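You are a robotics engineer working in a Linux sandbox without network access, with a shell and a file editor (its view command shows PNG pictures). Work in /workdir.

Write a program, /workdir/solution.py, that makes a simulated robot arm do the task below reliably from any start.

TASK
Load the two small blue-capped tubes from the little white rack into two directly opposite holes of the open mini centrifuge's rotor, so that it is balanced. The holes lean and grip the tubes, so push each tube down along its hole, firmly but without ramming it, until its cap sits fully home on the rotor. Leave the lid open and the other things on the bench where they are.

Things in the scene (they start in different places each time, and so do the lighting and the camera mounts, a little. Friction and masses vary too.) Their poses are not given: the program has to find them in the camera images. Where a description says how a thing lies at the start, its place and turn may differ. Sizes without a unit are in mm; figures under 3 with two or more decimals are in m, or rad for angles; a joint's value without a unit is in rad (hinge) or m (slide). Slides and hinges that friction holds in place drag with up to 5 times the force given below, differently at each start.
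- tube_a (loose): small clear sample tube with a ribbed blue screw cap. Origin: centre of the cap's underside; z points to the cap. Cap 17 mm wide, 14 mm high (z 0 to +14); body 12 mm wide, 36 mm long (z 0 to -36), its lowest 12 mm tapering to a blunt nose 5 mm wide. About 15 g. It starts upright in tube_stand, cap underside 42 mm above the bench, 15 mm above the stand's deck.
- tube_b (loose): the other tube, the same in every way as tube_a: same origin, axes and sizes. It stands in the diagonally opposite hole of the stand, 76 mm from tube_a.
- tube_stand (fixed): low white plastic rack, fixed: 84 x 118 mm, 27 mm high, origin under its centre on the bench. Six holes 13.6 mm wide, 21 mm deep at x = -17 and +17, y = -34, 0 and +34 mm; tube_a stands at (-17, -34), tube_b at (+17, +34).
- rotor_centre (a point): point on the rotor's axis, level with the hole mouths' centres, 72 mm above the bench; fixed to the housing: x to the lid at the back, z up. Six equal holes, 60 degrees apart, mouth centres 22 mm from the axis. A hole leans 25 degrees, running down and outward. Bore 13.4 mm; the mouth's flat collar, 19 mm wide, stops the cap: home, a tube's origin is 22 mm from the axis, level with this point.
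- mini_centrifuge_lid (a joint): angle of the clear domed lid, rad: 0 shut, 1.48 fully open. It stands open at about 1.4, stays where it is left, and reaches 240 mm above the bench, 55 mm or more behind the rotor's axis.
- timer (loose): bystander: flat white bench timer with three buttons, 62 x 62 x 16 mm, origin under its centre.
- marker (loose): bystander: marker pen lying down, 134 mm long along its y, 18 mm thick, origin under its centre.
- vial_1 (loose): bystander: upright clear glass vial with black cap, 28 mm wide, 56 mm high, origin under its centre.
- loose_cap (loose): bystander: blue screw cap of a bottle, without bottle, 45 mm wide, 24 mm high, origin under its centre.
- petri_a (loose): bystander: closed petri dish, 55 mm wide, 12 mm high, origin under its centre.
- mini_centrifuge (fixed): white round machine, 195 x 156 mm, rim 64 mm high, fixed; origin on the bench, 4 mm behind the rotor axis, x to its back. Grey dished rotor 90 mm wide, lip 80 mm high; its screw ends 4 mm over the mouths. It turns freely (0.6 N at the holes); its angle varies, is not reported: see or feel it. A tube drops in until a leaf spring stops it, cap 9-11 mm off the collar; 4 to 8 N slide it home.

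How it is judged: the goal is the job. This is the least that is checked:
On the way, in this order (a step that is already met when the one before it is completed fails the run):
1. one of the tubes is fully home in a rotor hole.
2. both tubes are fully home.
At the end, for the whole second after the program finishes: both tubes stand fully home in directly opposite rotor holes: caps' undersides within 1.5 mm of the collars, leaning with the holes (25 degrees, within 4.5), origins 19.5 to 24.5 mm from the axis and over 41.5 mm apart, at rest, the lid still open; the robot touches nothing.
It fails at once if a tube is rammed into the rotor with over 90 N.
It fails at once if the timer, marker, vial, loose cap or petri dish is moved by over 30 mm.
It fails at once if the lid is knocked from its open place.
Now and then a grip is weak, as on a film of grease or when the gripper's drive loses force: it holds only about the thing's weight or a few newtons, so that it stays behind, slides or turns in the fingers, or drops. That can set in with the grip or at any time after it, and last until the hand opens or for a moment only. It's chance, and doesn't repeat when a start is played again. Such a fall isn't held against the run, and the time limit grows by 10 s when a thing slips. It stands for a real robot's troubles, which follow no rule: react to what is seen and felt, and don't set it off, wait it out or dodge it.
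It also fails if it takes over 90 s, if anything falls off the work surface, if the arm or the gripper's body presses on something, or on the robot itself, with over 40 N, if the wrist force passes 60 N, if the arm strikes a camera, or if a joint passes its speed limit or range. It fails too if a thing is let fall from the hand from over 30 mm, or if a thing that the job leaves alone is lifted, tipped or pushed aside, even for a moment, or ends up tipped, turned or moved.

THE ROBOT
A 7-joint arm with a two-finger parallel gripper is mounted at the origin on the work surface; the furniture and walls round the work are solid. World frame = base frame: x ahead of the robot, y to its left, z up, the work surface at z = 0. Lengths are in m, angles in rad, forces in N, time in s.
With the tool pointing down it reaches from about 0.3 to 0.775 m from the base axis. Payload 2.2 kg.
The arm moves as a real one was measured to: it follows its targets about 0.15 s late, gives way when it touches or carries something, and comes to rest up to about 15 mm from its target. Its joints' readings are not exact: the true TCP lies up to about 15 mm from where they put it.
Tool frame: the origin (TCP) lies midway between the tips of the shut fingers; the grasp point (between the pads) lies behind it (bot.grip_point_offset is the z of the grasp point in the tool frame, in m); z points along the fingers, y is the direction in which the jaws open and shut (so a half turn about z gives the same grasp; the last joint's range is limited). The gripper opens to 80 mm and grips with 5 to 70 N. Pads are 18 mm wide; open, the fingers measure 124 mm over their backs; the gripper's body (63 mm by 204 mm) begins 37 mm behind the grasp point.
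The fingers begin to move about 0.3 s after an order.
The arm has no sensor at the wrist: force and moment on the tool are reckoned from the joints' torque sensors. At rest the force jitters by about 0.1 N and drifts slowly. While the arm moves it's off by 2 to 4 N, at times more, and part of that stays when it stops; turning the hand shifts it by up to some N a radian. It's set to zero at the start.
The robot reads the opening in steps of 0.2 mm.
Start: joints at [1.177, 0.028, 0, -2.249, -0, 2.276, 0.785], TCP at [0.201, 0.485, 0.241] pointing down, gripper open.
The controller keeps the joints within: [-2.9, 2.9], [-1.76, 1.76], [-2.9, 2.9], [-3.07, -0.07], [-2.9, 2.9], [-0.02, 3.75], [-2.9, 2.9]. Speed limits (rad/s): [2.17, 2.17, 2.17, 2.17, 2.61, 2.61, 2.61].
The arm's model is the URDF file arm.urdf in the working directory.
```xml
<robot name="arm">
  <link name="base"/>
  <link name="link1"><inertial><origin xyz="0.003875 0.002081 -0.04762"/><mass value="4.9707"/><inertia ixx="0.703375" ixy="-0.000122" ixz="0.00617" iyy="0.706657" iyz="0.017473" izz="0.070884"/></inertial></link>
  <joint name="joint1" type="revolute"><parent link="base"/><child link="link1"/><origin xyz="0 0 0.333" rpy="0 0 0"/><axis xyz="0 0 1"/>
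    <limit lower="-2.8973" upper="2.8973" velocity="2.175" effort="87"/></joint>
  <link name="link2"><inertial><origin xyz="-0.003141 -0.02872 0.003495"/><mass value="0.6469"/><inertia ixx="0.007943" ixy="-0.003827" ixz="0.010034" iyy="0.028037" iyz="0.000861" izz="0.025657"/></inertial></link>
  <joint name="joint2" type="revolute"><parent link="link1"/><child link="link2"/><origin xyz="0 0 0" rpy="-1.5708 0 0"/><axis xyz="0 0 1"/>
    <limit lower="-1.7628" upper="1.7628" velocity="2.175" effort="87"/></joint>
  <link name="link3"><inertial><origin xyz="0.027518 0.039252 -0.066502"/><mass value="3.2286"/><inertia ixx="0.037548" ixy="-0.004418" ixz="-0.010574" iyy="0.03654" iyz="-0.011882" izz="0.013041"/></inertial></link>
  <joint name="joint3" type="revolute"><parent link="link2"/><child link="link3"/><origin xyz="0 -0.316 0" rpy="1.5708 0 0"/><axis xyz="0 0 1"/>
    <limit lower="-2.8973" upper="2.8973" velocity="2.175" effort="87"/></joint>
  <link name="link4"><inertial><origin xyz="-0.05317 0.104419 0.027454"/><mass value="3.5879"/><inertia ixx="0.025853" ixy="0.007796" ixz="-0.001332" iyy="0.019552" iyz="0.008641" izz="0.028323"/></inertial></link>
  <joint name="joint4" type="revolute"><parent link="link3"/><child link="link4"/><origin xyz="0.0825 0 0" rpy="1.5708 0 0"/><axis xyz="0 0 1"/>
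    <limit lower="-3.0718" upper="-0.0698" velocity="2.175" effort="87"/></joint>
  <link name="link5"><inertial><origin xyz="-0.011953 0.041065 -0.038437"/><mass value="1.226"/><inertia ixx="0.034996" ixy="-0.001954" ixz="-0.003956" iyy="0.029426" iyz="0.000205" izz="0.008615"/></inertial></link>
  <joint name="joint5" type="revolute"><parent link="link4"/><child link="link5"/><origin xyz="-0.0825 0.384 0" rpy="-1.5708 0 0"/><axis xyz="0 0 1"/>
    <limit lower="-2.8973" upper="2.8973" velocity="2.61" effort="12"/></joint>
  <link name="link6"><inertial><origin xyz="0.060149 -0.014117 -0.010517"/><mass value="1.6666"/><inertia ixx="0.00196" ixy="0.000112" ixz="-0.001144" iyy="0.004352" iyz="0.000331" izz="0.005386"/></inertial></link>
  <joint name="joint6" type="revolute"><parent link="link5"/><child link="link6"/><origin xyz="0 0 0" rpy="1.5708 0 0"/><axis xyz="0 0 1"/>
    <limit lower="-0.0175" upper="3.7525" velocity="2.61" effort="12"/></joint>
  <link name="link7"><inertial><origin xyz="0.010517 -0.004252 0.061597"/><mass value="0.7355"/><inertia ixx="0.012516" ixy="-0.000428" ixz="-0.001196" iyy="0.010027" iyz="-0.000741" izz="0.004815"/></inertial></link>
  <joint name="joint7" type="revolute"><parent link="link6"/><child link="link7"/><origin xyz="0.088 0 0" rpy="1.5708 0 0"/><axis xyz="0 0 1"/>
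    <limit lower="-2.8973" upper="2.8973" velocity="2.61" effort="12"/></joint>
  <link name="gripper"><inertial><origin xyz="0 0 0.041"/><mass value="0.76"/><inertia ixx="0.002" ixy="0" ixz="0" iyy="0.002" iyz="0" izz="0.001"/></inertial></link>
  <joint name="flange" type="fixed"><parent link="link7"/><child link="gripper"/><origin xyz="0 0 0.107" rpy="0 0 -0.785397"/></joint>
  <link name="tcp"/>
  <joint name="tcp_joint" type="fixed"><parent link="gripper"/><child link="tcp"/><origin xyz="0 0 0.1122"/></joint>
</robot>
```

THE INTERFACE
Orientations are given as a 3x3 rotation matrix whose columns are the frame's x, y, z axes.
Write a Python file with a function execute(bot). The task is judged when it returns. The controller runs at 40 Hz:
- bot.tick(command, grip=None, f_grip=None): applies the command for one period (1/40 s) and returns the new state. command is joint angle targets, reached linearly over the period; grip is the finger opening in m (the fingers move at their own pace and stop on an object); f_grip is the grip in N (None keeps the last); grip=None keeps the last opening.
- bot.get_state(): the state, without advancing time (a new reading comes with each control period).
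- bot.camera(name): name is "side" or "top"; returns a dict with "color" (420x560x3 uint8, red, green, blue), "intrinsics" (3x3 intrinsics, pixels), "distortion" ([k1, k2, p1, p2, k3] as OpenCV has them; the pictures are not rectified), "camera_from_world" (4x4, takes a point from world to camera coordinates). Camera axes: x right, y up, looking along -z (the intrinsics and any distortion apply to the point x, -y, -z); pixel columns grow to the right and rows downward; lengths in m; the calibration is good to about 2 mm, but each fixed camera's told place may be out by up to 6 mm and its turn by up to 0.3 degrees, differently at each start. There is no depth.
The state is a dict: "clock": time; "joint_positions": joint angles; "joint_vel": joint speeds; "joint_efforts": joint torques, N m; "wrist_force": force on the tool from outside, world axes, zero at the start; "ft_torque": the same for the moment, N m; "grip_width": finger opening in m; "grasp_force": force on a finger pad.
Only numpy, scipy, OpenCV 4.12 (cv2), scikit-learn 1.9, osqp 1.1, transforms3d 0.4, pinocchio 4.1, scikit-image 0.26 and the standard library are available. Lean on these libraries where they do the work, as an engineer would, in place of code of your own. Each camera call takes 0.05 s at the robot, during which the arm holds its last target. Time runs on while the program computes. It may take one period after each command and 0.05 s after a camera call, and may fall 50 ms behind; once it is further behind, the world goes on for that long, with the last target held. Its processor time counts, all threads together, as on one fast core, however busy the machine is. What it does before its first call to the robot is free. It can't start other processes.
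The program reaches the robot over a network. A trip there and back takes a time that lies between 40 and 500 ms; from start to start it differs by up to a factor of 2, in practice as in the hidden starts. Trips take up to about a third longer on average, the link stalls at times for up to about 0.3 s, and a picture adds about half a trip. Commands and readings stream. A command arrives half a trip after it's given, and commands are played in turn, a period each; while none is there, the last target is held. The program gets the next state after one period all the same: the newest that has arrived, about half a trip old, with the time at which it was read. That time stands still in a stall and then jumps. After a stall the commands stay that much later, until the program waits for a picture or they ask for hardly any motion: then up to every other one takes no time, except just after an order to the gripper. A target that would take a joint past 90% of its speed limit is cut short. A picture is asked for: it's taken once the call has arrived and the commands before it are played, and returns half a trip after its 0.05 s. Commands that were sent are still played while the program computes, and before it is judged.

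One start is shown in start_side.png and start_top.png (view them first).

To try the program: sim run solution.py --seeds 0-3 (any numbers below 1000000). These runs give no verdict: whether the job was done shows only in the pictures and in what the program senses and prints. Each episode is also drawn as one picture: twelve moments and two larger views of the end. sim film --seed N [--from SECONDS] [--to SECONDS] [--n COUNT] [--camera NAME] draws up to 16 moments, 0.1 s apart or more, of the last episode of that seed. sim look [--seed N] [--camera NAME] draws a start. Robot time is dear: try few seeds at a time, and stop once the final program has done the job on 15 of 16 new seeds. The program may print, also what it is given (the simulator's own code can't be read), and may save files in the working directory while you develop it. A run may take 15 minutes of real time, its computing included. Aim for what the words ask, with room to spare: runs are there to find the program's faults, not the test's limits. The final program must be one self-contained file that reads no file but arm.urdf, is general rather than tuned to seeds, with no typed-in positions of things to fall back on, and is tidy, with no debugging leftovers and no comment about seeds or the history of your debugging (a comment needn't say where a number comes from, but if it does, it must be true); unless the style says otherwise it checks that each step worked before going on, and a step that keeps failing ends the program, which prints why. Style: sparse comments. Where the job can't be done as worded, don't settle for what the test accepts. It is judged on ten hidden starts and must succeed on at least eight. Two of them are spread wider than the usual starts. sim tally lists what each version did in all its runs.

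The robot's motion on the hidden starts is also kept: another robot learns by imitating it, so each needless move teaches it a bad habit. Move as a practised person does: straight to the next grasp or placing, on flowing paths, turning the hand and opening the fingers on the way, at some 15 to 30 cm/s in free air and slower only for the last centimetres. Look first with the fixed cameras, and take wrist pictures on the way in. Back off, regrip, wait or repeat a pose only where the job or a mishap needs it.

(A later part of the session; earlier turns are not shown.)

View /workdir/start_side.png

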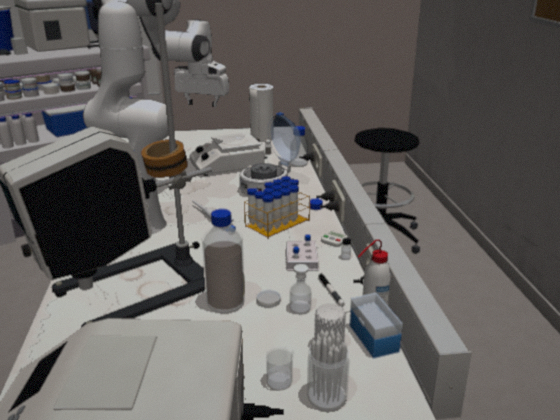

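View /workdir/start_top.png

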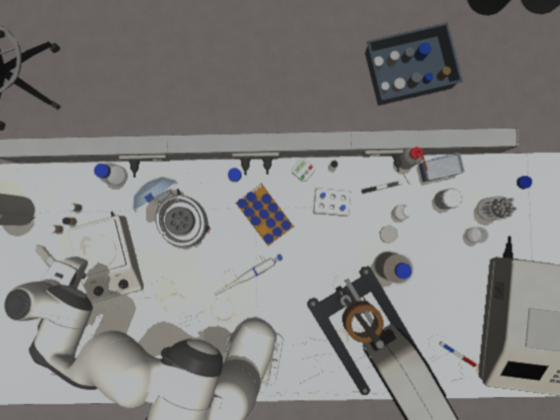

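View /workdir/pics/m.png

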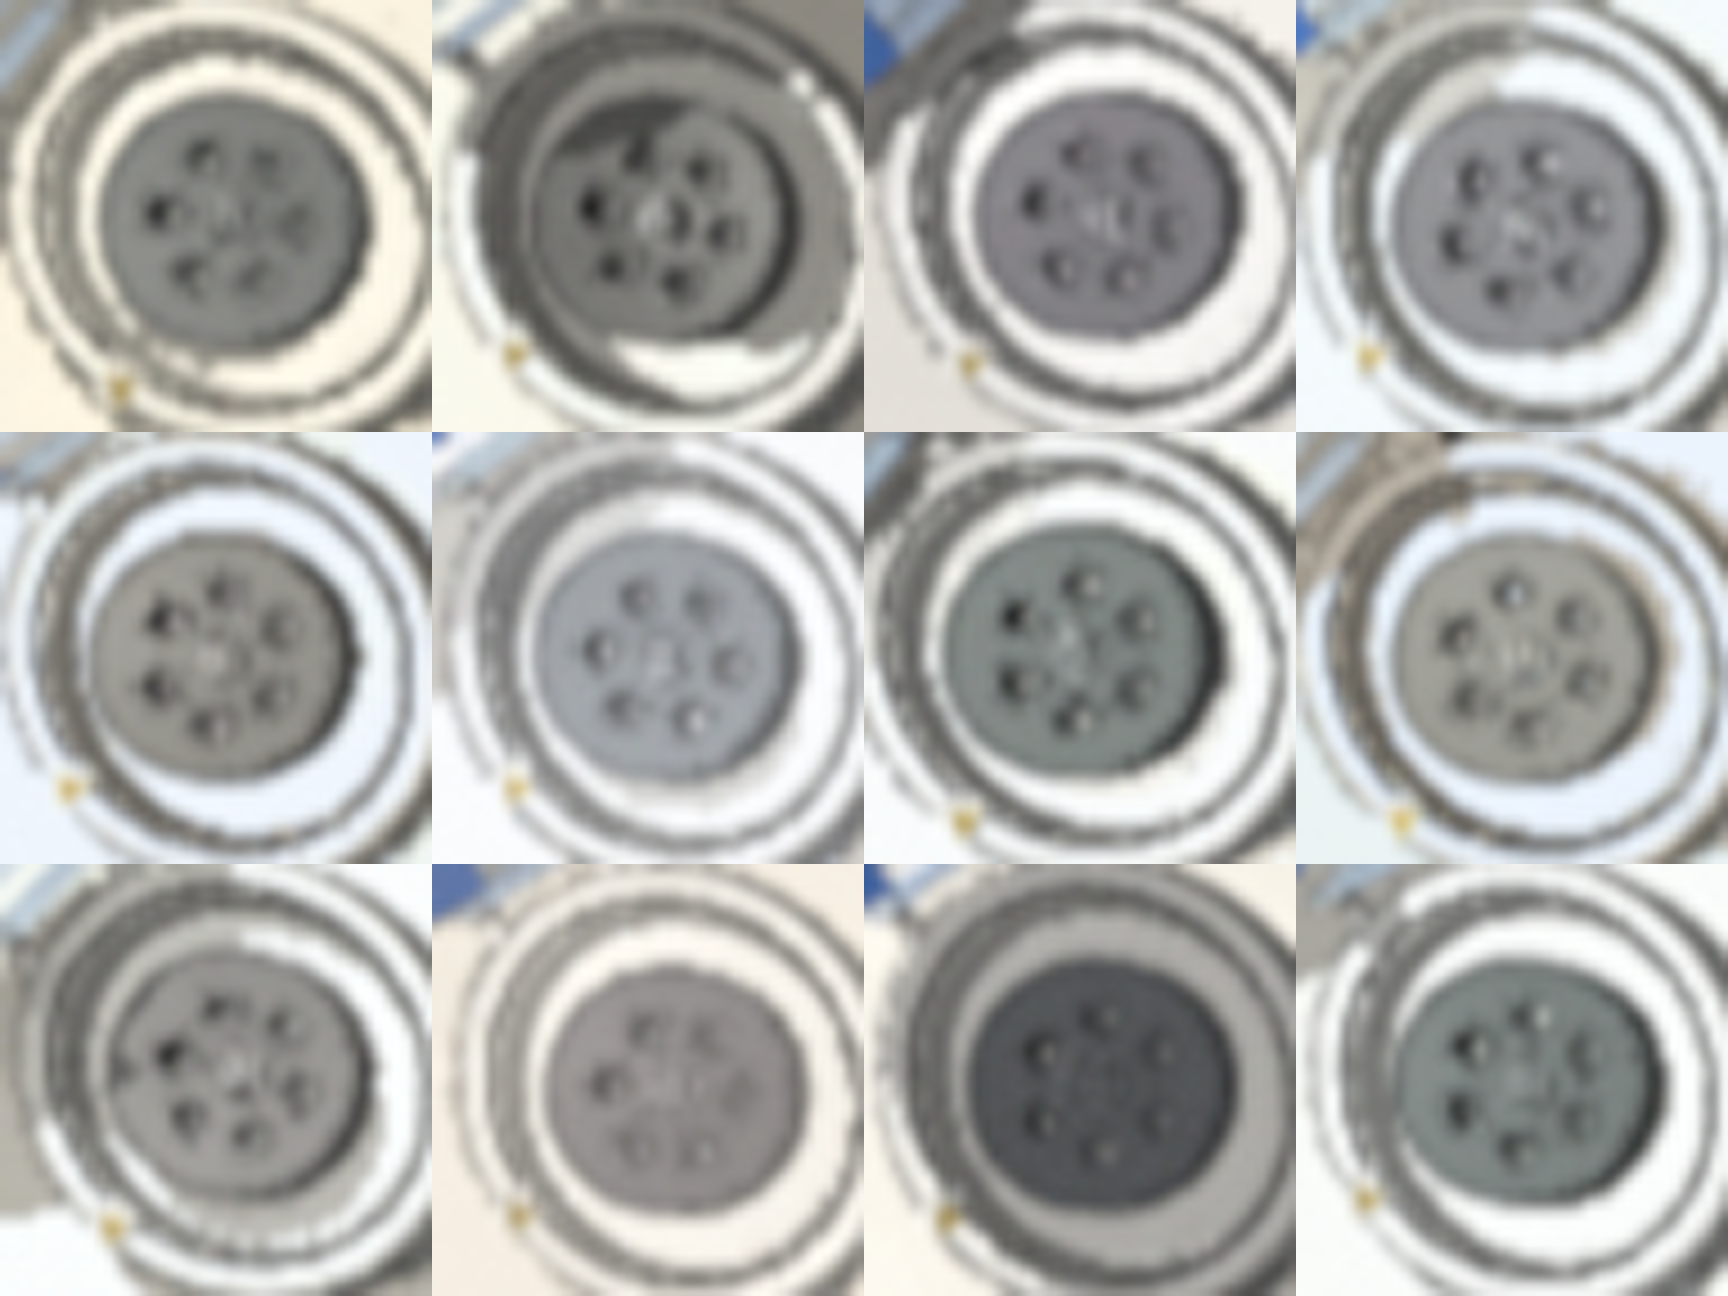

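```bash
cd /workdir; cat > dev/lib.py <<'E'
import numpy as np, cv2, pickle, glob, pinocchio as pin
from scipy.spatial.transform import Rotation as Rot
from scipy.optimize import least_squares
np.set_printoptions(precision=4,suppress=True,linewidth=170)
F=np.diag([1.,-1,-1])
class Cam:
    def __init__(s,c):
        s.K=c['intrinsics'];s.d=c['distortion'];T=c['camera_from_world'];s.R=F@T[:3,:3];s.t=F@T[:3,3];s.pos=-s.R.T@s.t
    def proj(s,P):
        P=np.asarray(P,float);X=P@s.R.T+s.t;x=X[...,:2]/X[...,2:];r=(x*x).sum(-1,keepdims=True)
        return x*(1+s.d[0]*r)*s.K[0,0]+s.K[:2,2]
    def ray(s,uv):
        x=cv2.undistortPoints(np.array(uv,float).reshape(-1,1,2),s.K,s.d).reshape(-1,2)
        return (np.c_[x,np.ones(len(x))]@s.R).reshape(np.shape(uv)[:-1]+(3,))
    def at(s,uv,z):
        r=s.ray(uv);return s.pos+r*(z-s.pos[2])/r[...,2:]
M=pin.buildModelFromUrdf('/workdir/arm.urdf');D=M.createData();TCP=M.getFrameId('tcp')
def fk(q):
    pin.framesForwardKinematics(M,D,np.asarray(q));T=D.oMf[TCP];return T.translation.copy(),T.rotation.copy()
def ik(p,R,q,n=30):
    q=np.array(q)
    for i in range(n):
        a,B=fk(q);e=np.r_[p-a,pin.log3(R@B.T),-q[2]]
        if np.abs(e).max()<1e-6:break
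        J=np.vstack([pin.computeFrameJacobian(M,D,q,TCP,pin.LOCAL_WORLD_ALIGNED),np.eye(7)[2]])
        d=np.linalg.solve(J.T@J+1e-6*np.eye(7),J.T@e);q+=d*min(1,.3/np.abs(d).max())
    return q
def hand(yaw,tilt=0):
    return Rot.from_euler('ZY',[yaw,-tilt],degrees=True).as_matrix()@F
E
cat > dev/tri.py <<'E'
from lib import *
d=pickle.load(open(sorted(glob.glob('data/p*.pkl'))[0],'rb'))
T,S=Cam(d['top'][0]),Cam(d['side'][0])
for n,a,b in [('rodtop',(978,895),(372,18)),('ring',(920,832),(393,380)),('bottle',(1025,703),(545,540)),('wash',(1062,404),(944,628)),('flask',(1037,551),(749,672)),('capA',(882,503),(776,624)),('capB',(929,541),(741,656)),('rotor',(437,547),(650,415)),('racktube',(681,612),(615,478)),('wallend',(1315,348),(1180,863)),('wallend2',(1315,393),(1105,868)),('lidtab',(358,495),(677,280)),('bluebottle',(260,427),(725,318)),('hotplate',(290,548),(625,360))]:
    r=least_squares(lambda p:np.r_[T.proj(p)-(np.array(a)+.5)/2.5+.5,S.proj(p)-(np.array(b)+.5)/2.5+.5],[.5,0,.1]);print(n,r.x,r.fun)
print(fk([1.177, 0.028, 0, -2.249, -0, 2.276, 0.785]))
q0=[1.177, 0.028, 0, -2.249, -0, 2.276, 0.785]
for p,y,t in [([.53,.24,.1],40,0),([.53,.24,.1],40,25),([.57,-.3,.05],40,0),([.57,-.3,.05],40,25),([.57,-.3,.05],-10,25),([.64,-.38,.05],20,0)]: print(ik(np.array(p),hand(y,t),q0))
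E
python3 dev/tri.py
```

```text
rodtop [ 0.1332 -0.2951  0.6578] [0.0119 0.381  0.4209 0.0507]
ring [ 0.1152 -0.305   0.3451] [0.0022 1.5484 1.4134 0.1232]
bottle [ 0.2362 -0.4411  0.2344] [-0.0462  0.718   0.5748  0.0026]
wash [ 0.5832 -0.513   0.1454] [-0.1878  0.8563  0.6445 -0.1243]
flask [ 0.4084 -0.4909  0.1072] [-0.1058  0.7448  0.5565 -0.0524]
capA [ 0.4709 -0.31    0.0495] [-0.1098  0.7122  0.5877 -0.0645]
capB [ 0.4227 -0.3691  0.0511] [-0.0956  0.6852  0.5442 -0.0495]
rotor [0.4117 0.2487 0.076 ] [-0.1053  0.9524  1.0573 -0.0569]
racktube [ 0.333 -0.057  0.12 ] [-0.0819  0.8688  0.8441 -0.028 ]
wallend [ 0.6566 -0.8309  0.1225] [-0.2779  0.9717  0.5662 -0.1588]
wallend2 [ 0.6011 -0.8285  0.1243] [-0.2158  0.8319  0.4848 -0.1192]
lidtab [0.463  0.2976 0.2492] [-0.1317  1.0399  1.2842 -0.0956]
bluebottle [0.553  0.4483 0.1432] [-0.1288  0.878   1.0996 -0.11  ]
hotplate [0.4048 0.425  0.0969] [-0.2497  2.4223  2.9284 -0.1295]
(array([0.2014, 0.4846, 0.2409]), array([[ 0.3833,  0.9236, -0.0004],
       [ 0.9236, -0.3833, -0.0009],
       [-0.001 , -0.    , -1.    ]]))
[ 0.4252  0.4271 -0.     -2.1037 -0.      2.5308  0.5125]
[ 0.5318  0.4027 -0.     -2.27    1.0765  3.062  -0.4408]
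[-0.4845  0.6725 -0.     -1.832  -0.      2.5045 -0.3972]
[-0.5401  0.6596 -0.     -1.8856  0.7911  2.5452 -1.1181]
[-0.4008  0.6393  0.     -2.0175  1.0222  3.0302 -0.4397]
[-0.5358  0.959  -0.     -1.293  -0.      2.252  -0.0995]
```

```bash
cd /workdir; cat > dev/probe2_body.py <<'E'
import time
def execute(bot):
    log=[];pics=[]
    s=bot.get_state(); st={'q':s['joint_positions'].copy()}
    def tick(q,g=None):
        s=bot.tick(q,grip=g,f_grip=20);log.append((q.copy(),s));st['q']=q.copy();return s
    def go(p,R,T,g=None,w=1.0):
        q0=st['q'];q1=ik(np.array(p),R,q0);n=int(T*40)
        for i in range(1,n+1):
            u=i/n;tick(q0+(q1-q0)*u**3*(10-15*u+6*u*u),g)
        for i in range(int(w*40)):tick(q1)
    def snap():
        a=bot.camera('top');b=bot.camera('side');pics.append((a,b,bot.get_state(),len(log)))
    snap()
    go([.37,.2,.26],hand(40,0),1.5,.04);snap()
    go([.45,-.33,.22],hand(0,0),2.5,.04);snap()
    go([.45,-.33,.11],hand(0,30),1.5);snap()
    go([.45,-.33,.11],hand(-40,30),1.5);snap()
    go([.45,-.33,.11],hand(-40,-12),1.5);snap()
    go([.45,-.33,.11],hand(30,-12),1.5);snap()
    go([.45,-.33,.22],hand(30,0),1.,w=0)
    go([.37,.2,.22],hand(40,6),2.5,.017,w=0)
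    go([.395,.235,.14],hand(40,6),1.);snap()
    go([.395,.235,.14],hand(40,14),1.);snap()
    p=np.array([.395,.235,.14])
    for d in np.eye(3):
        go(p-.01*d,hand(40,14),1.5,w=.5);go(p,hand(40,14),1.5,w=.5)
    go(p,hand(40,14),.1,0.);snap()
    pickle.dump((log,pics),open('data/m%d.pkl'%time.time_ns(),'wb'))
E
cat dev/lib.py dev/probe2_body.py | sed 's#/workdir/arm#arm#' > dev/probe2.py; time sim run dev/probe2.py --seeds 0; ls data pics
```

```text
seed 0: ran (42.03 s)
  peaks (forces smoothed over 0.04 s; joint_speed as a share of its limit): {'wrist_N': 1.9, 'joint_speed': 0.89}
seed 0 drawn, picture: /workdir/pics/film_2_0.png
1 run
data:
m1799216610931990140.pkl
p1799215698662390146.pkl

pics:
film_2_0.png
look_1.png
look_10.png
look_11.png
look_12.png
look_13.png
look_2.png
look_3.png
look_4.png
look_5.png
look_6.png
look_7.png
look_8.png
look_9.png
m.png
side0.png
top0.png

real	2m46.624s
user	0m0.072s
sys	0m0.038s
```

```bash
cd /workdir; python3 -c "import matplotlib; print(matplotlib.__version__)"; cat > dev/v2.py <<'E'
from lib import *
log,pics=pickle.load(open(sorted(glob.glob('data/m*.pkl'))[0],'rb'))
def crop(c,P,h,k):
    u,v=np.round(Cam(c).proj(P)).astype(int);a=cv2.copyMakeBorder(c['color'],100,100,100,100,0)[v+100-h:v+100+h,u+100-h:u+100+h,::-1]
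    return cv2.resize(a,None,fx=k,fy=k,interpolation=cv2.INTER_CUBIC)
A=[];B=[]
for a,b,s,n in pics:
    p,R=fk(s['joint_positions']);A.append(crop(a,p-.15*R[:,2],64,3));B.append(crop(b,p-.03*R[:,2],32,6))
    if n: print(s['clock'],(log[n-1][0]-s['joint_positions'])*1e3,(p-fk(log[n-1][0])[0])*1e3,s['wrist_force'],s['grip_width'])
cv2.imwrite('pics/m.png',np.vstack([np.hstack(A[:5]),np.hstack(B[:5]),np.hstack(A[5:]),np.hstack(B[5:])]))
E
python3 dev/v2.py
```

View /workdir/pics/m.png

View /workdir/pics/film_2_0.png

```text
3.2333 [-16.8917 -19.4752  15.0638  -6.5617  -0.0054 -17.1635  -6.0528] [ 3.6855  3.5458 -3.8698] [ 2.3418  0.8607 -2.7105] 0.03995
7.125 [-16.6534   5.5975  16.3761  10.4348  -0.0099   5.3284 -11.3161] [-3.9283  2.8543 -1.8072] [ 3.2485 -2.5969 -1.5259] 0.03995
10.0167 [  6.7204  -5.6628   4.487   -3.7689  24.6263  25.7391 -21.4729] [-0.4345 -0.2421 -2.5977] [ 2.3138 -3.3291  1.6774] 0.03995
12.9083 [ 8.1105  9.2785 -0.2383 17.6976 13.6182 29.3961 21.4489] [-1.6016  1.2959 -1.7073] [ 2.7136 -5.5477  0.9379] 0.03995
15.8 [  0.8092   7.1233   1.128   24.7426 -19.9659 -42.7465  32.3348] [ 0.3537  0.8602 -2.8101] [ 2.3626 -6.8798 -2.2205] 0.03995
18.6917 [  2.5501 -24.949   -1.2515 -26.7164 -14.3622  21.0639  -9.6309] [ 1.5578 -1.858  -5.7325] [ 0.7943 -3.2895 -3.1754] 0.03995
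24.5833 [ 18.8889  -6.0643 -14.8576   0.4073  14.2721   7.3198  18.444 ] [-1.6277 -2.9893 -3.7205] [ 0.8212 -0.3344 -0.518 ] 0.01692
27.175 [ 19.1715 -20.355  -14.8558 -16.8702  26.2843  17.4584 -27.7148] [ 1.2526  0.6862 -5.4064] [ 1.1526 -0.6891  1.6129] 0.01692
40.675 [  2.0286 -19.0481   0.8903  -3.5121  -0.7147 -10.9768   8.9181] [ 1.0552 -1.5195 -5.978 ] [ 2.1741 -0.3373  0.6658] 0.00047
Traceback (most recent call last):
  File "<string>", line 1, in <module>
    import matplotlib; print(matplotlib.__version__)
    ^^^^^^^^^^^^^^^^^
ModuleNotFoundError: No module named 'matplotlib'
```

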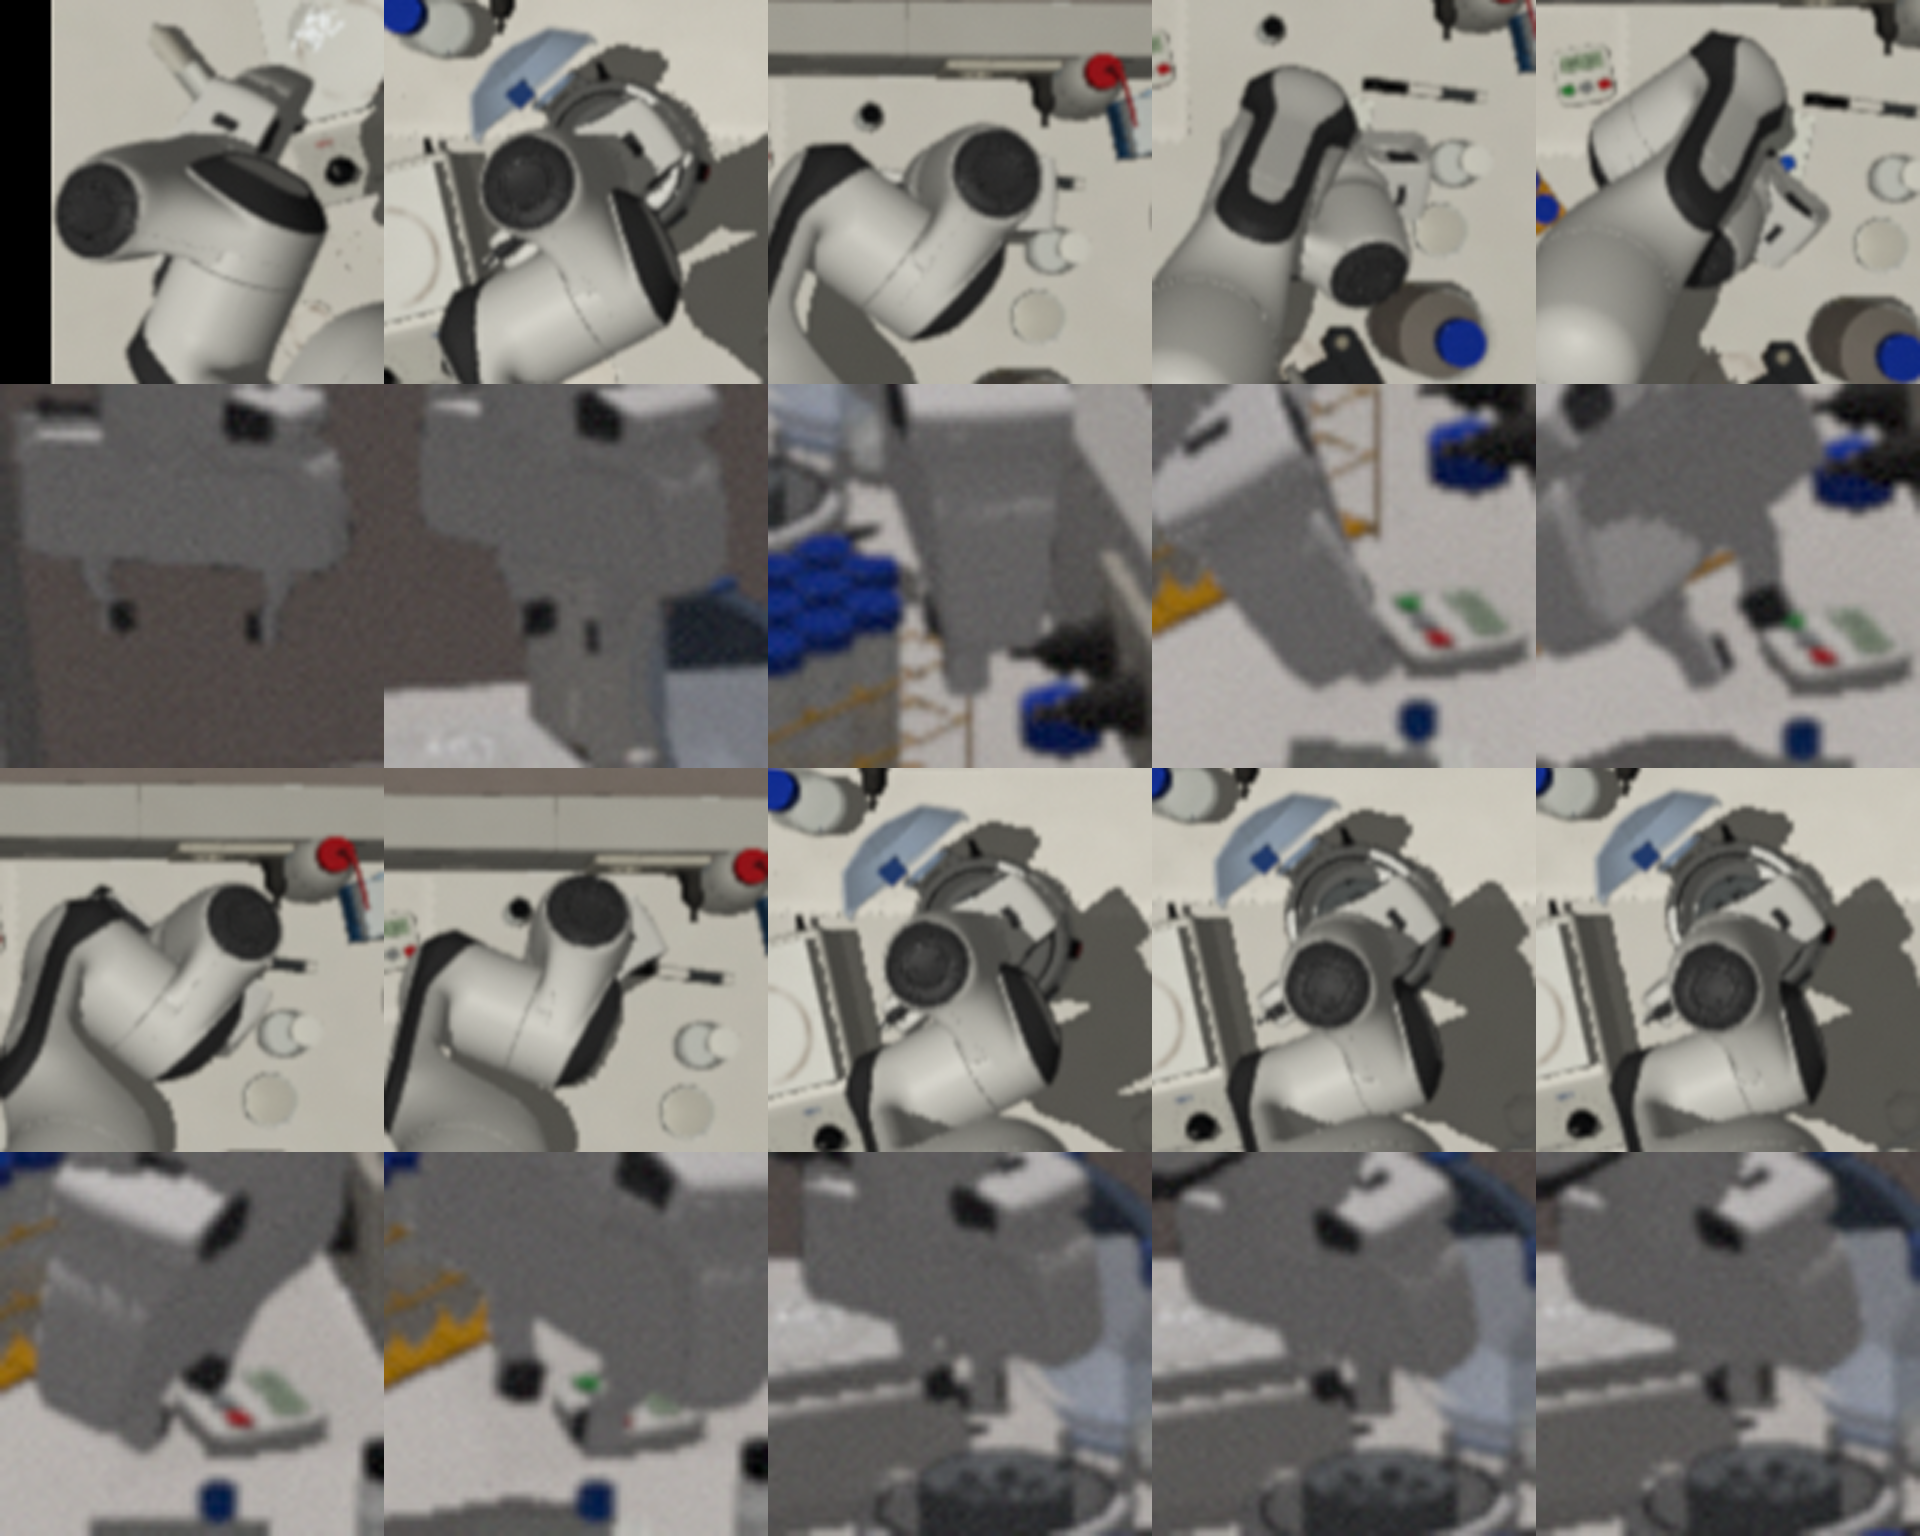

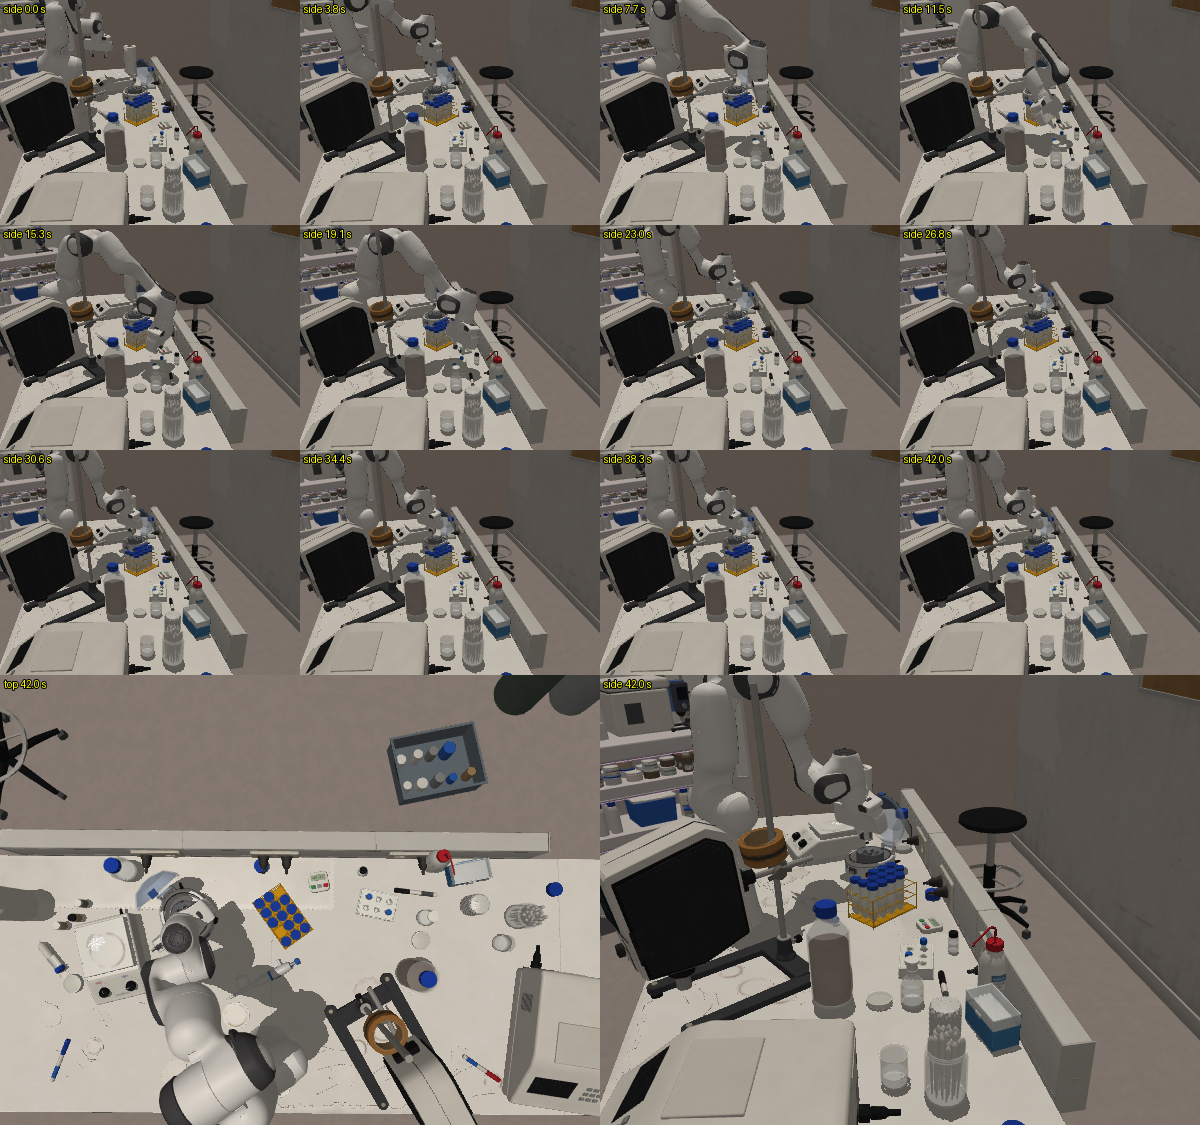

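```bash
cd /workdir; cat >> dev/lib.py <<'E'
def plot(t,rows,fn='pics/m.png',W=1800,H=260):
    cols=[(0,0,220),(0,160,0),(220,0,0),(0,160,200),(200,0,200),(160,160,0),(0,0,0)];out=[]
    for name,Y in rows:
        Y=np.asarray(Y,float).reshape(len(t),-1);im=np.full((H,W,3),255,np.uint8);lo,hi=np.nanmin(Y),np.nanmax(Y)+1e-9
        X=lambda t:60+(t-t0)/(t1-t0)*(W-70);t0,t1=t[0],t[-1];V=lambda y:H-18-(y-lo)/(hi-lo)*(H-30)
        st=10**np.floor(np.log10((hi-lo)/2));st*=1 if (hi-lo)/st<10 else 2
        for y in np.arange(np.ceil(lo/st)*st,hi,st):cv2.line(im,(60,int(V(y))),(W,int(V(y))),(220,)*3);cv2.putText(im,'%.4g'%round(y,6),(2,int(V(y))+4),0,.4,(0,0,0))
        for x in np.arange(np.ceil(t0),t1):cv2.line(im,(int(X(x)),0),(int(X(x)),H),(220,)*3);cv2.putText(im,'%d'%x,(int(X(x)),H-3),0,.4,(0,0,0))
        for j in range(Y.shape[1]):cv2.polylines(im,[np.c_[X(np.asarray(t)),V(np.nan_to_num(Y[:,j]))].astype(np.int32)],False,cols[j%7],1,cv2.LINE_AA)
        cv2.putText(im,name,(70,14),0,.5,(0,0,0));out.append(im)
    cv2.imwrite(fn,np.vstack(out))
E
cat > dev/v3.py <<'E'
from lib import *
log,pics=pickle.load(open(sorted(glob.glob('data/m*.pkl'))[0],'rb'))
t=np.array([s['clock'] for q,s in log]);qc=np.array([q for q,s in log]);q=np.array([s['joint_positions'] for q,s in log]);f=np.array([s['wrist_force'] for q,s in log])
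v=np.array([s['joint_vel'] for q,s in log]);tau=np.array([s['joint_efforts']-pin.computeGeneralizedGravity(M,D,s['joint_positions']) for q,s in log])
P=np.array([fk(x)[0] for x in q]);Pc=np.array([fk(x)[0] for x in qc])
m=t>27
plot(t[m],[('p,pc',np.c_[P-Pc[-1],Pc-Pc[-1]][m]*1e3),('q',(q-q[-1])[m]*1e3),('qc-q',(qc-q)[m]*1e3),('f',f[m]),('tau',tau[m])])
m=t<27
plot(t[m],[('p-pc',(P-np.roll(Pc,8,0))[m].clip(-.03,.03)*1e3),('qc-q',(np.roll(qc,8,0)-q)[m].clip(-.1,.1)*1e3),('v',v[m]),('f',f[m]),('tau',tau[m]),('dt',np.gradient(t)[m])],'pics/m2.png')
print(q[-20:].std(0)*1e3,np.diff(t)[:100])
E
python3 dev/v3.py
```

View /workdir/pics/m.png

View /workdir/pics/m2.png

```text
[0.0015 0.0013 0.002  0.0015 0.0013 0.0014 0.0015] [0.025  0.025  0.025  0.025  0.025  0.025  0.025  0.025  0.025  0.025  0.025  0.025  0.025  0.025  0.025  0.025  0.025  0.025  0.025  0.025  0.025  0.025  0.025  0.025
 0.025  0.025  0.025  0.025  0.025  0.025  0.025  0.025  0.025  0.025  0.025  0.025  0.025  0.025  0.025  0.025  0.025  0.025  0.025  0.025  0.025  0.025  0.025  0.025
 0.025  0.025  0.025  0.025  0.025  0.025  0.025  0.025  0.025  0.025  0.025  0.025  0.025  0.025  0.025  0.025  0.025  0.025  0.025  0.025  0.025  0.025  0.025  0.025
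 0.025  0.025  0.025  0.025  0.025  0.025  0.025  0.025  0.025  0.025  0.025  0.025  0.025  0.025  0.025  0.025  0.025  0.025  0.025  0.025  0.025  0.025  0.025  0.025
 0.025  0.025  0.025  0.4166]
```

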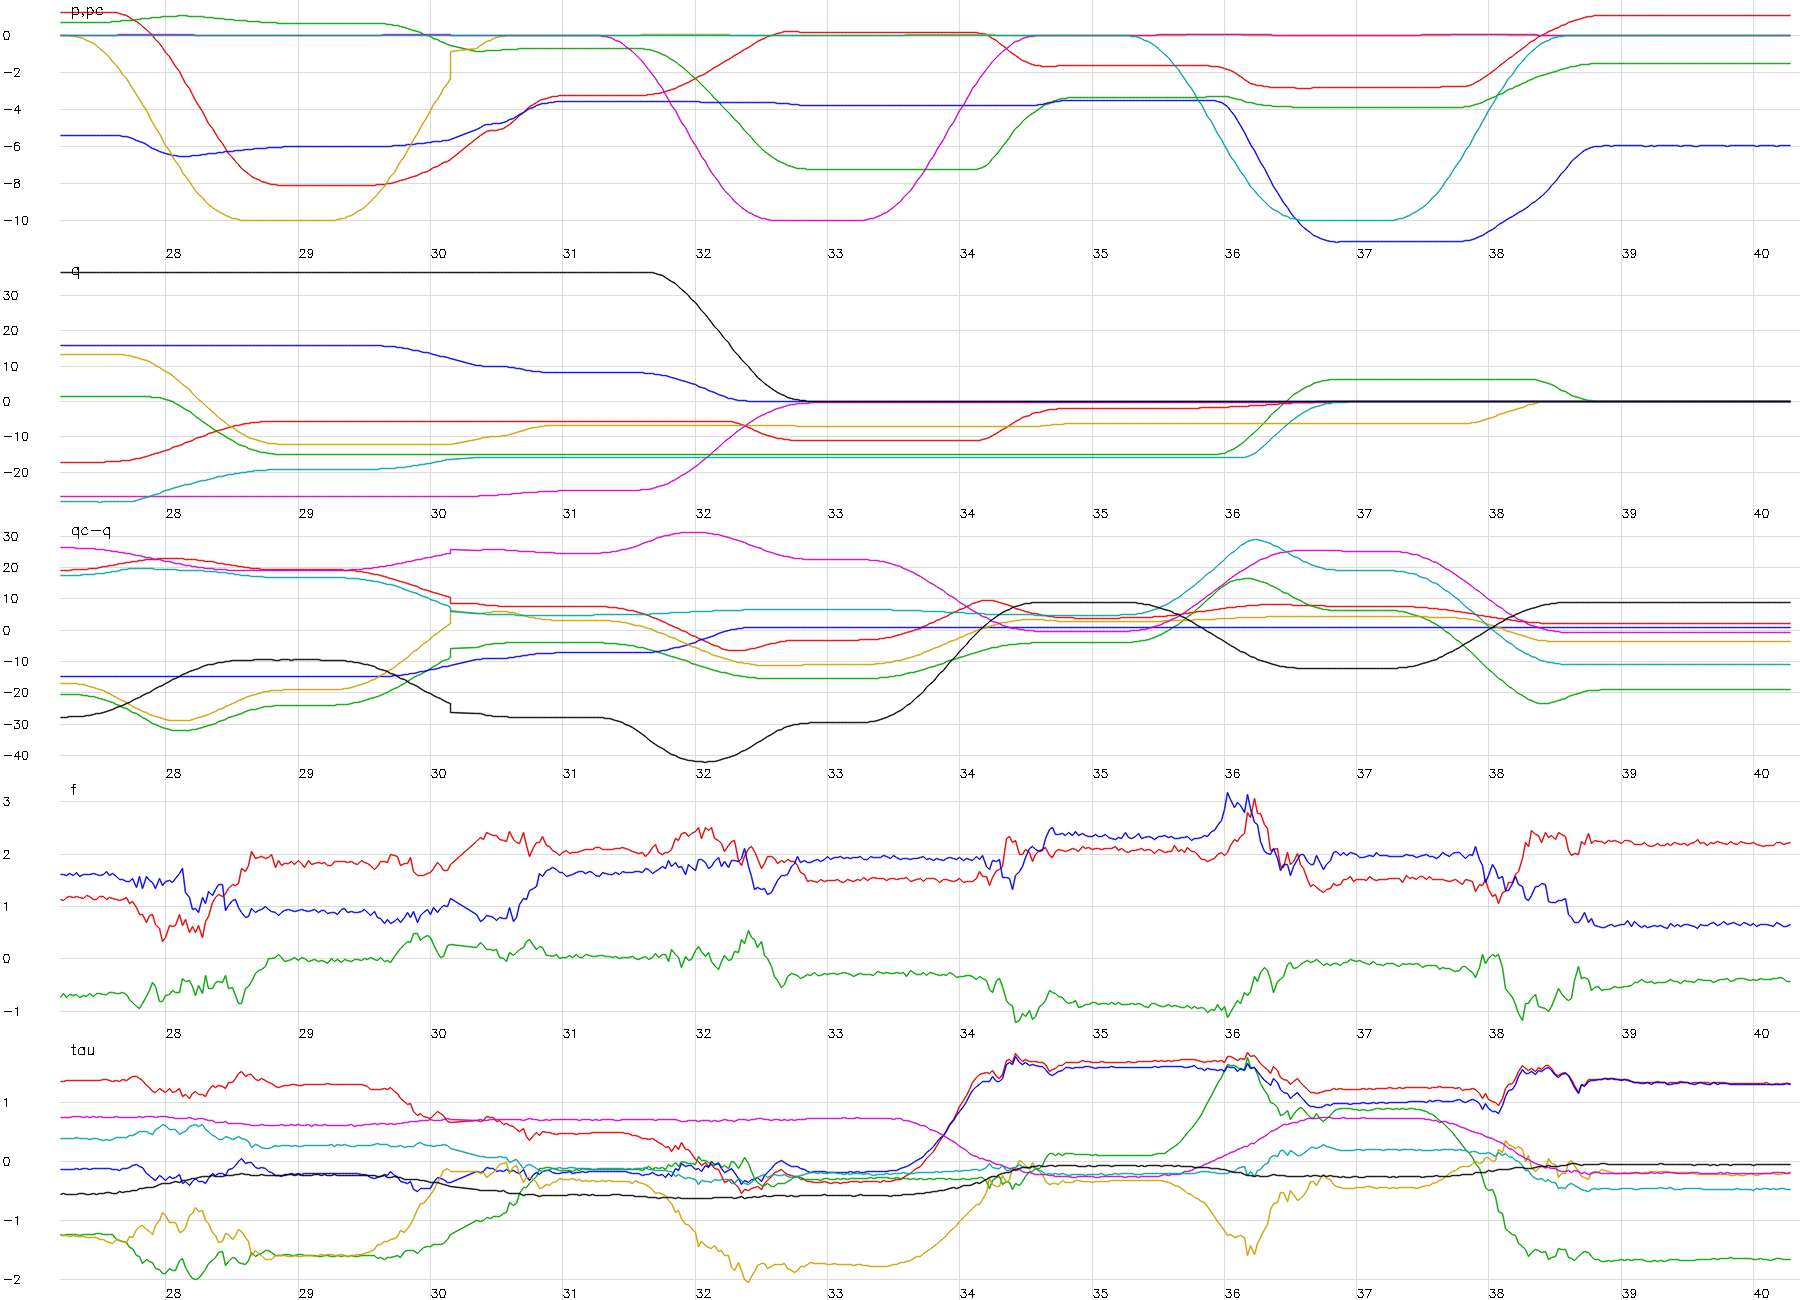

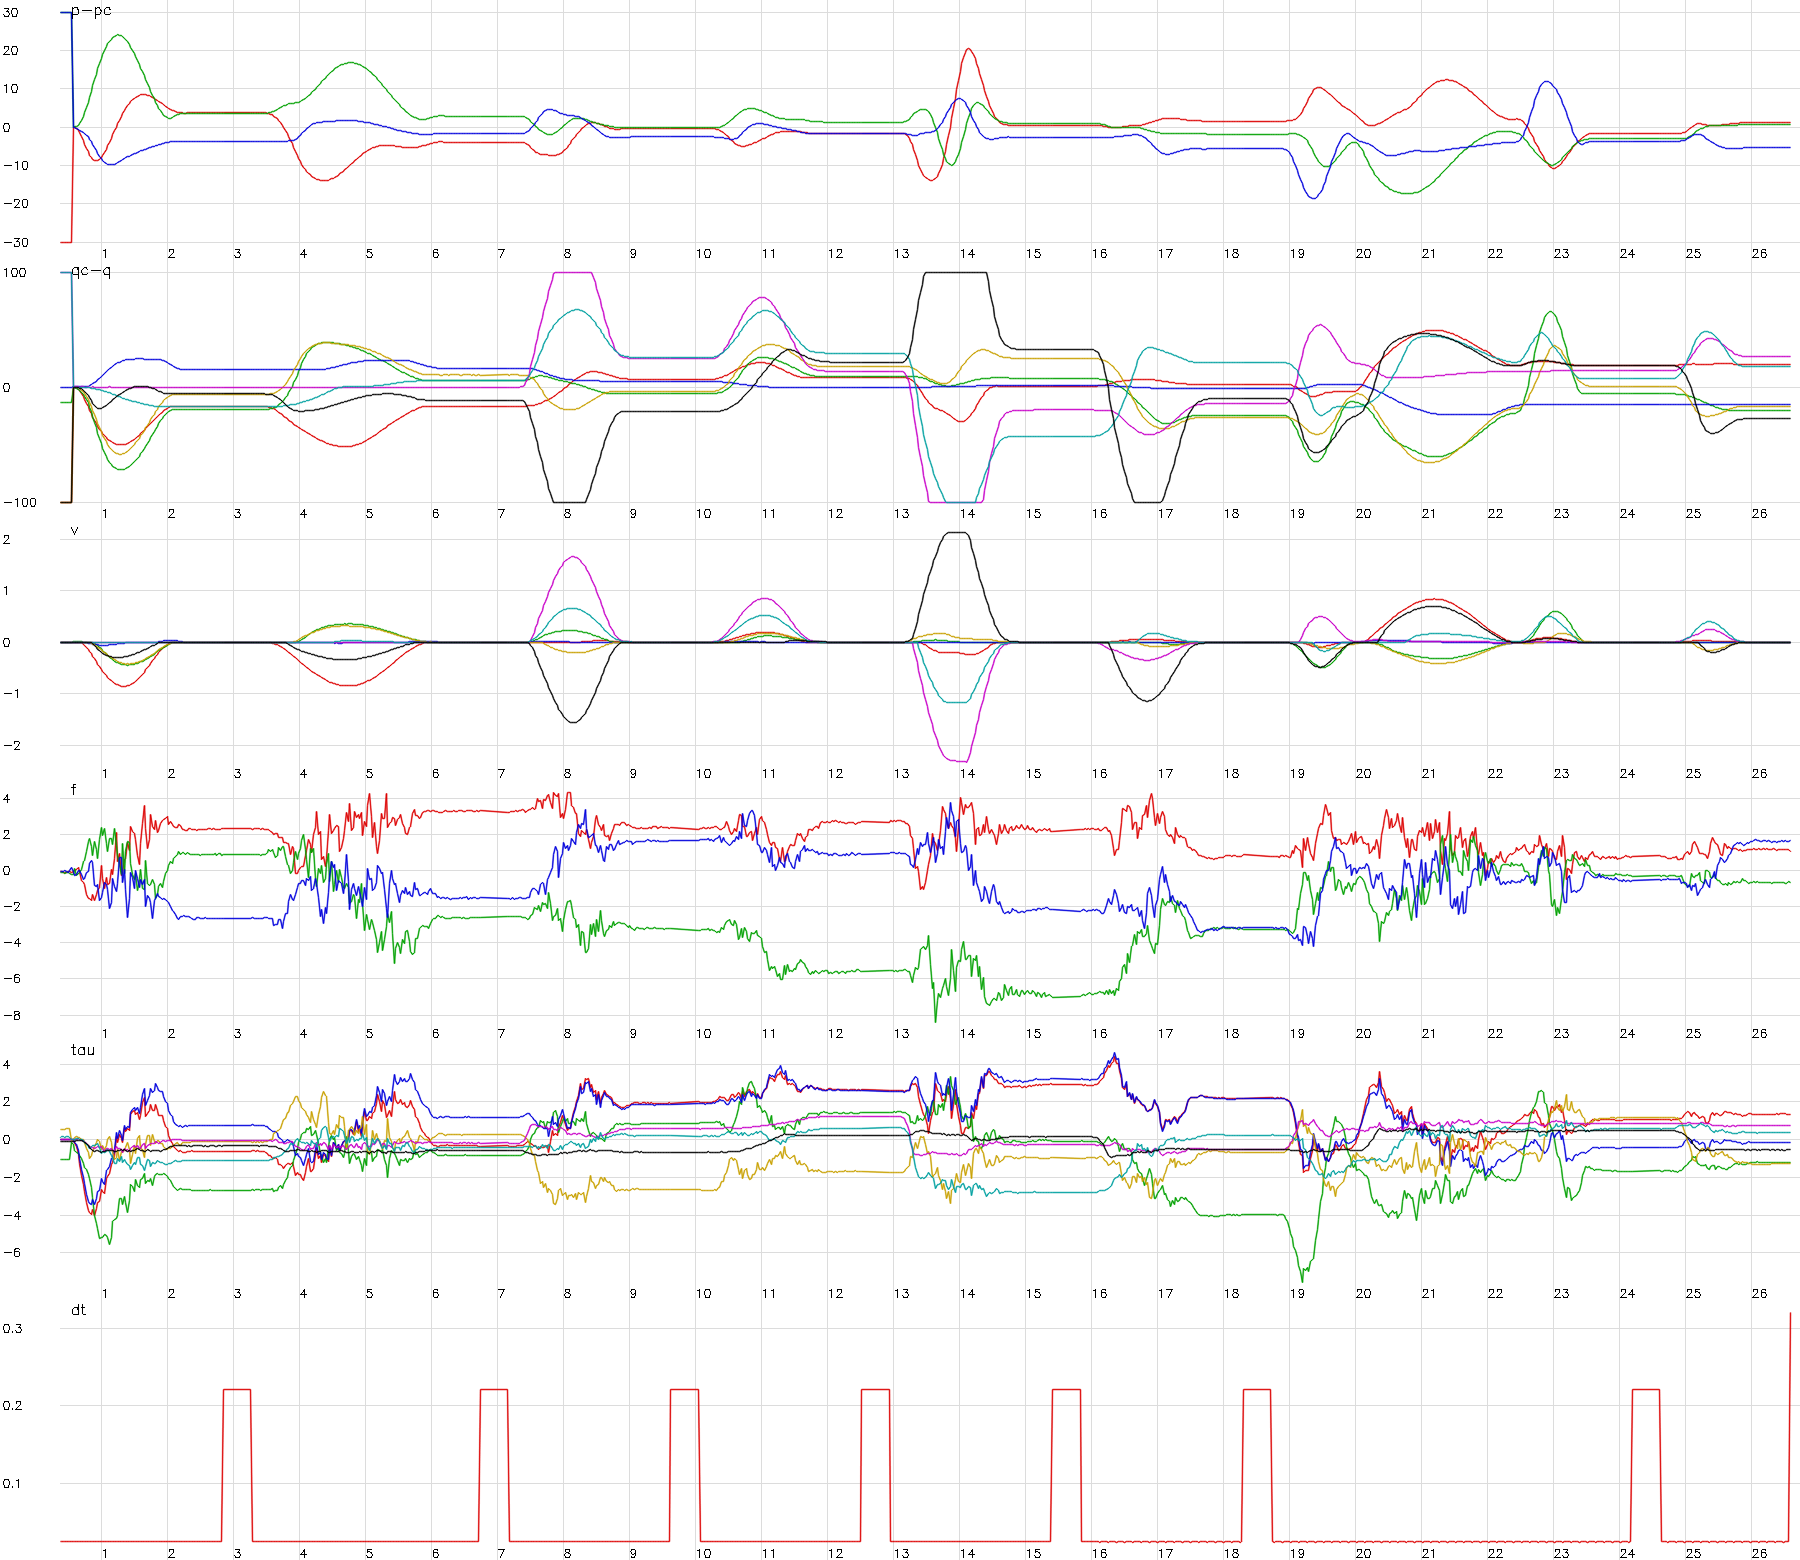

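```bash
cd /workdir; cat > dev/id.py <<'E'
from lib import *
import sys
log,pics=pickle.load(open(sorted(glob.glob('data/m*.pkl'))[0],'rb'))
t=np.array([s['clock'] for q,s in log]);qc=np.array([q for q,s in log]);q=np.array([s['joint_positions'] for q,s in log]);f=np.array([np.r_[s['wrist_force'],s['ft_torque']] for q,s in log])
v=np.array([s['joint_vel'] for q,s in log]);tau=np.array([s['joint_efforts']-pin.computeGeneralizedGravity(M,D,s['joint_positions']) for q,s in log])
acc=np.gradient(v,axis=0)*40
J0=np.array([pin.computeFrameJacobian(M,D,x,TCP,pin.LOCAL_WORLD_ALIGNED).copy() for x in q]);Z=np.array([fk(x)[1][:,2] for x in q])
def Jat(d):
    J=J0.copy();J[:,:3]+=np.cross(J0[:,3:].transpose(0,2,1),-d*Z[:,None]).transpose(0,2,1);return J
ok=(t<29.5)&(t>.6)
for lag in (3,4,5):
    e=np.roll(qc,lag,0)-q
    def ctl(x):
        J=Jat(x[0]);Kx=np.repeat(x[1:3],3);Dx=np.repeat(x[3:5],3)
        return x[5:12]*e-x[12:19]*v+np.einsum('nij,ni->nj',J,Kx*np.einsum('nij,nj->ni',J,e)-Dx*np.einsum('nij,nj->ni',J,v))
    def res(x):
        return (ctl(x)+x[19]*np.einsum('nij,ni->nj',Jat(x[20]),f)+x[21]*J0[:,2]-tau)[ok].ravel()
    r=least_squares(res,np.r_[0,750,15,37,2,40,30,50,25,35,25,10,4,6,5,5,3,2,1,-1,0,0],loss='soft_l1',f_scale=.1,x_scale='jac');print(lag,r.x,r.fun.reshape(-1,7).std(0))
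    u=ctl(r.x)-np.array([pin.rnea(M,D,a,b,c)-pin.computeGeneralizedGravity(M,M.createData(),a) for a,b,c in zip(q,v,acc)])
    for j in range(7):
        m=ok&(abs(v[:,j])>.008);A=np.c_[np.sign(v[m,j]),v[m,j],acc[m,j],np.ones(m.sum())];c=np.linalg.lstsq(A,u[m,j])[0];print(j,m.sum(),c,(A@c-u[m,j]).std())
E
python3 dev/id.py
```

```text
3 [  0.1464 165.5991   7.348   18.7049   1.8674  37.8492  48.2182  47.7688  26.7468  22.1925  19.5392   9.6975   7.6697   9.6011  -0.7248   5.0523   3.9716   3.0298
   1.5323  -1.181    0.1703   0.7589] [0.4172 0.5193 0.3507 0.5398 0.4645 0.379  0.2623]
0 521 [0.5024 0.039  0.0458 0.0565] 0.3576104735460977
1 457 [ 1.0334  0.4862  0.4932 -0.8753] 0.46542758000804435
2 174 [  0.5142 -12.5295  -1.4673   0.1477] 0.40113487454985675
3 544 [0.6449 0.5112 0.3669 0.2977] 0.4158820696564323
4 409 [0.4518 0.1094 0.3299 0.009 ] 0.20921813086352445
5 431 [ 0.6426  0.3135  0.2981 -0.0695] 0.19205521159132577
6 500 [0.3399 0.2696 0.1904 0.0704] 0.13509582246461507
4 [  0.1377 248.4886   9.1151  24.8409   2.0402  39.4458  47.9691  47.8198  27.9937  27.7361  21.7259  11.1179   7.169    9.0999   4.4895   5.2268   4.4773   3.0533
   1.6293  -1.1583   0.1746   0.4515] [0.3753 0.4718 0.3108 0.499  0.3938 0.3204 0.212 ]
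0 521 [ 0.5634 -0.0733  0.0623  0.0681] 0.31410142339720887
1 457 [ 1.0673  0.4306  0.4603 -1.0216] 0.4047621461432888
2 174 [  0.5567 -13.6014  -1.0175   0.137 ] 0.33976824457790106
3 544 [0.7143 0.2432 0.3253 0.3898] 0.3712926470288411
4 409 [ 0.5529 -0.0033  0.2969  0.0139] 0.19841017494663
5 431 [ 0.7182  0.1743  0.2374 -0.0712] 0.1800876056965733
6 500 [0.3928 0.1995 0.1663 0.084 ] 0.12019653767373349
5 [  0.1316 360.3152  10.511   30.4484   2.032   40.2208  46.4362  48.2627  28.8475  30.8062  23.8455  11.5122   6.4208   8.4821   8.1102   5.4336   4.3127   2.9127
   1.4926  -1.1338   0.1769   0.0909] [0.3157 0.417  0.259  0.4517 0.2872 0.2586 0.1501]
0 521 [ 0.6407 -0.2228  0.0576  0.0773] 0.25314632979435125
1 457 [ 1.1023  0.3763  0.4191 -1.1931] 0.33705085394071765
2 174 [  0.5927 -14.3184  -0.555    0.1273] 0.28999914769511786
3 544 [ 0.7814 -0.1015  0.2639  0.4957] 0.3126900909173374
4 409 [ 0.6111 -0.0668  0.215   0.0151] 0.1692054673384521
5 431 [ 0.7846  0.0981  0.1638 -0.0725] 0.16134824296791767
6 500 [0.4219 0.1449 0.1239 0.0934] 0.09332492252582346
```

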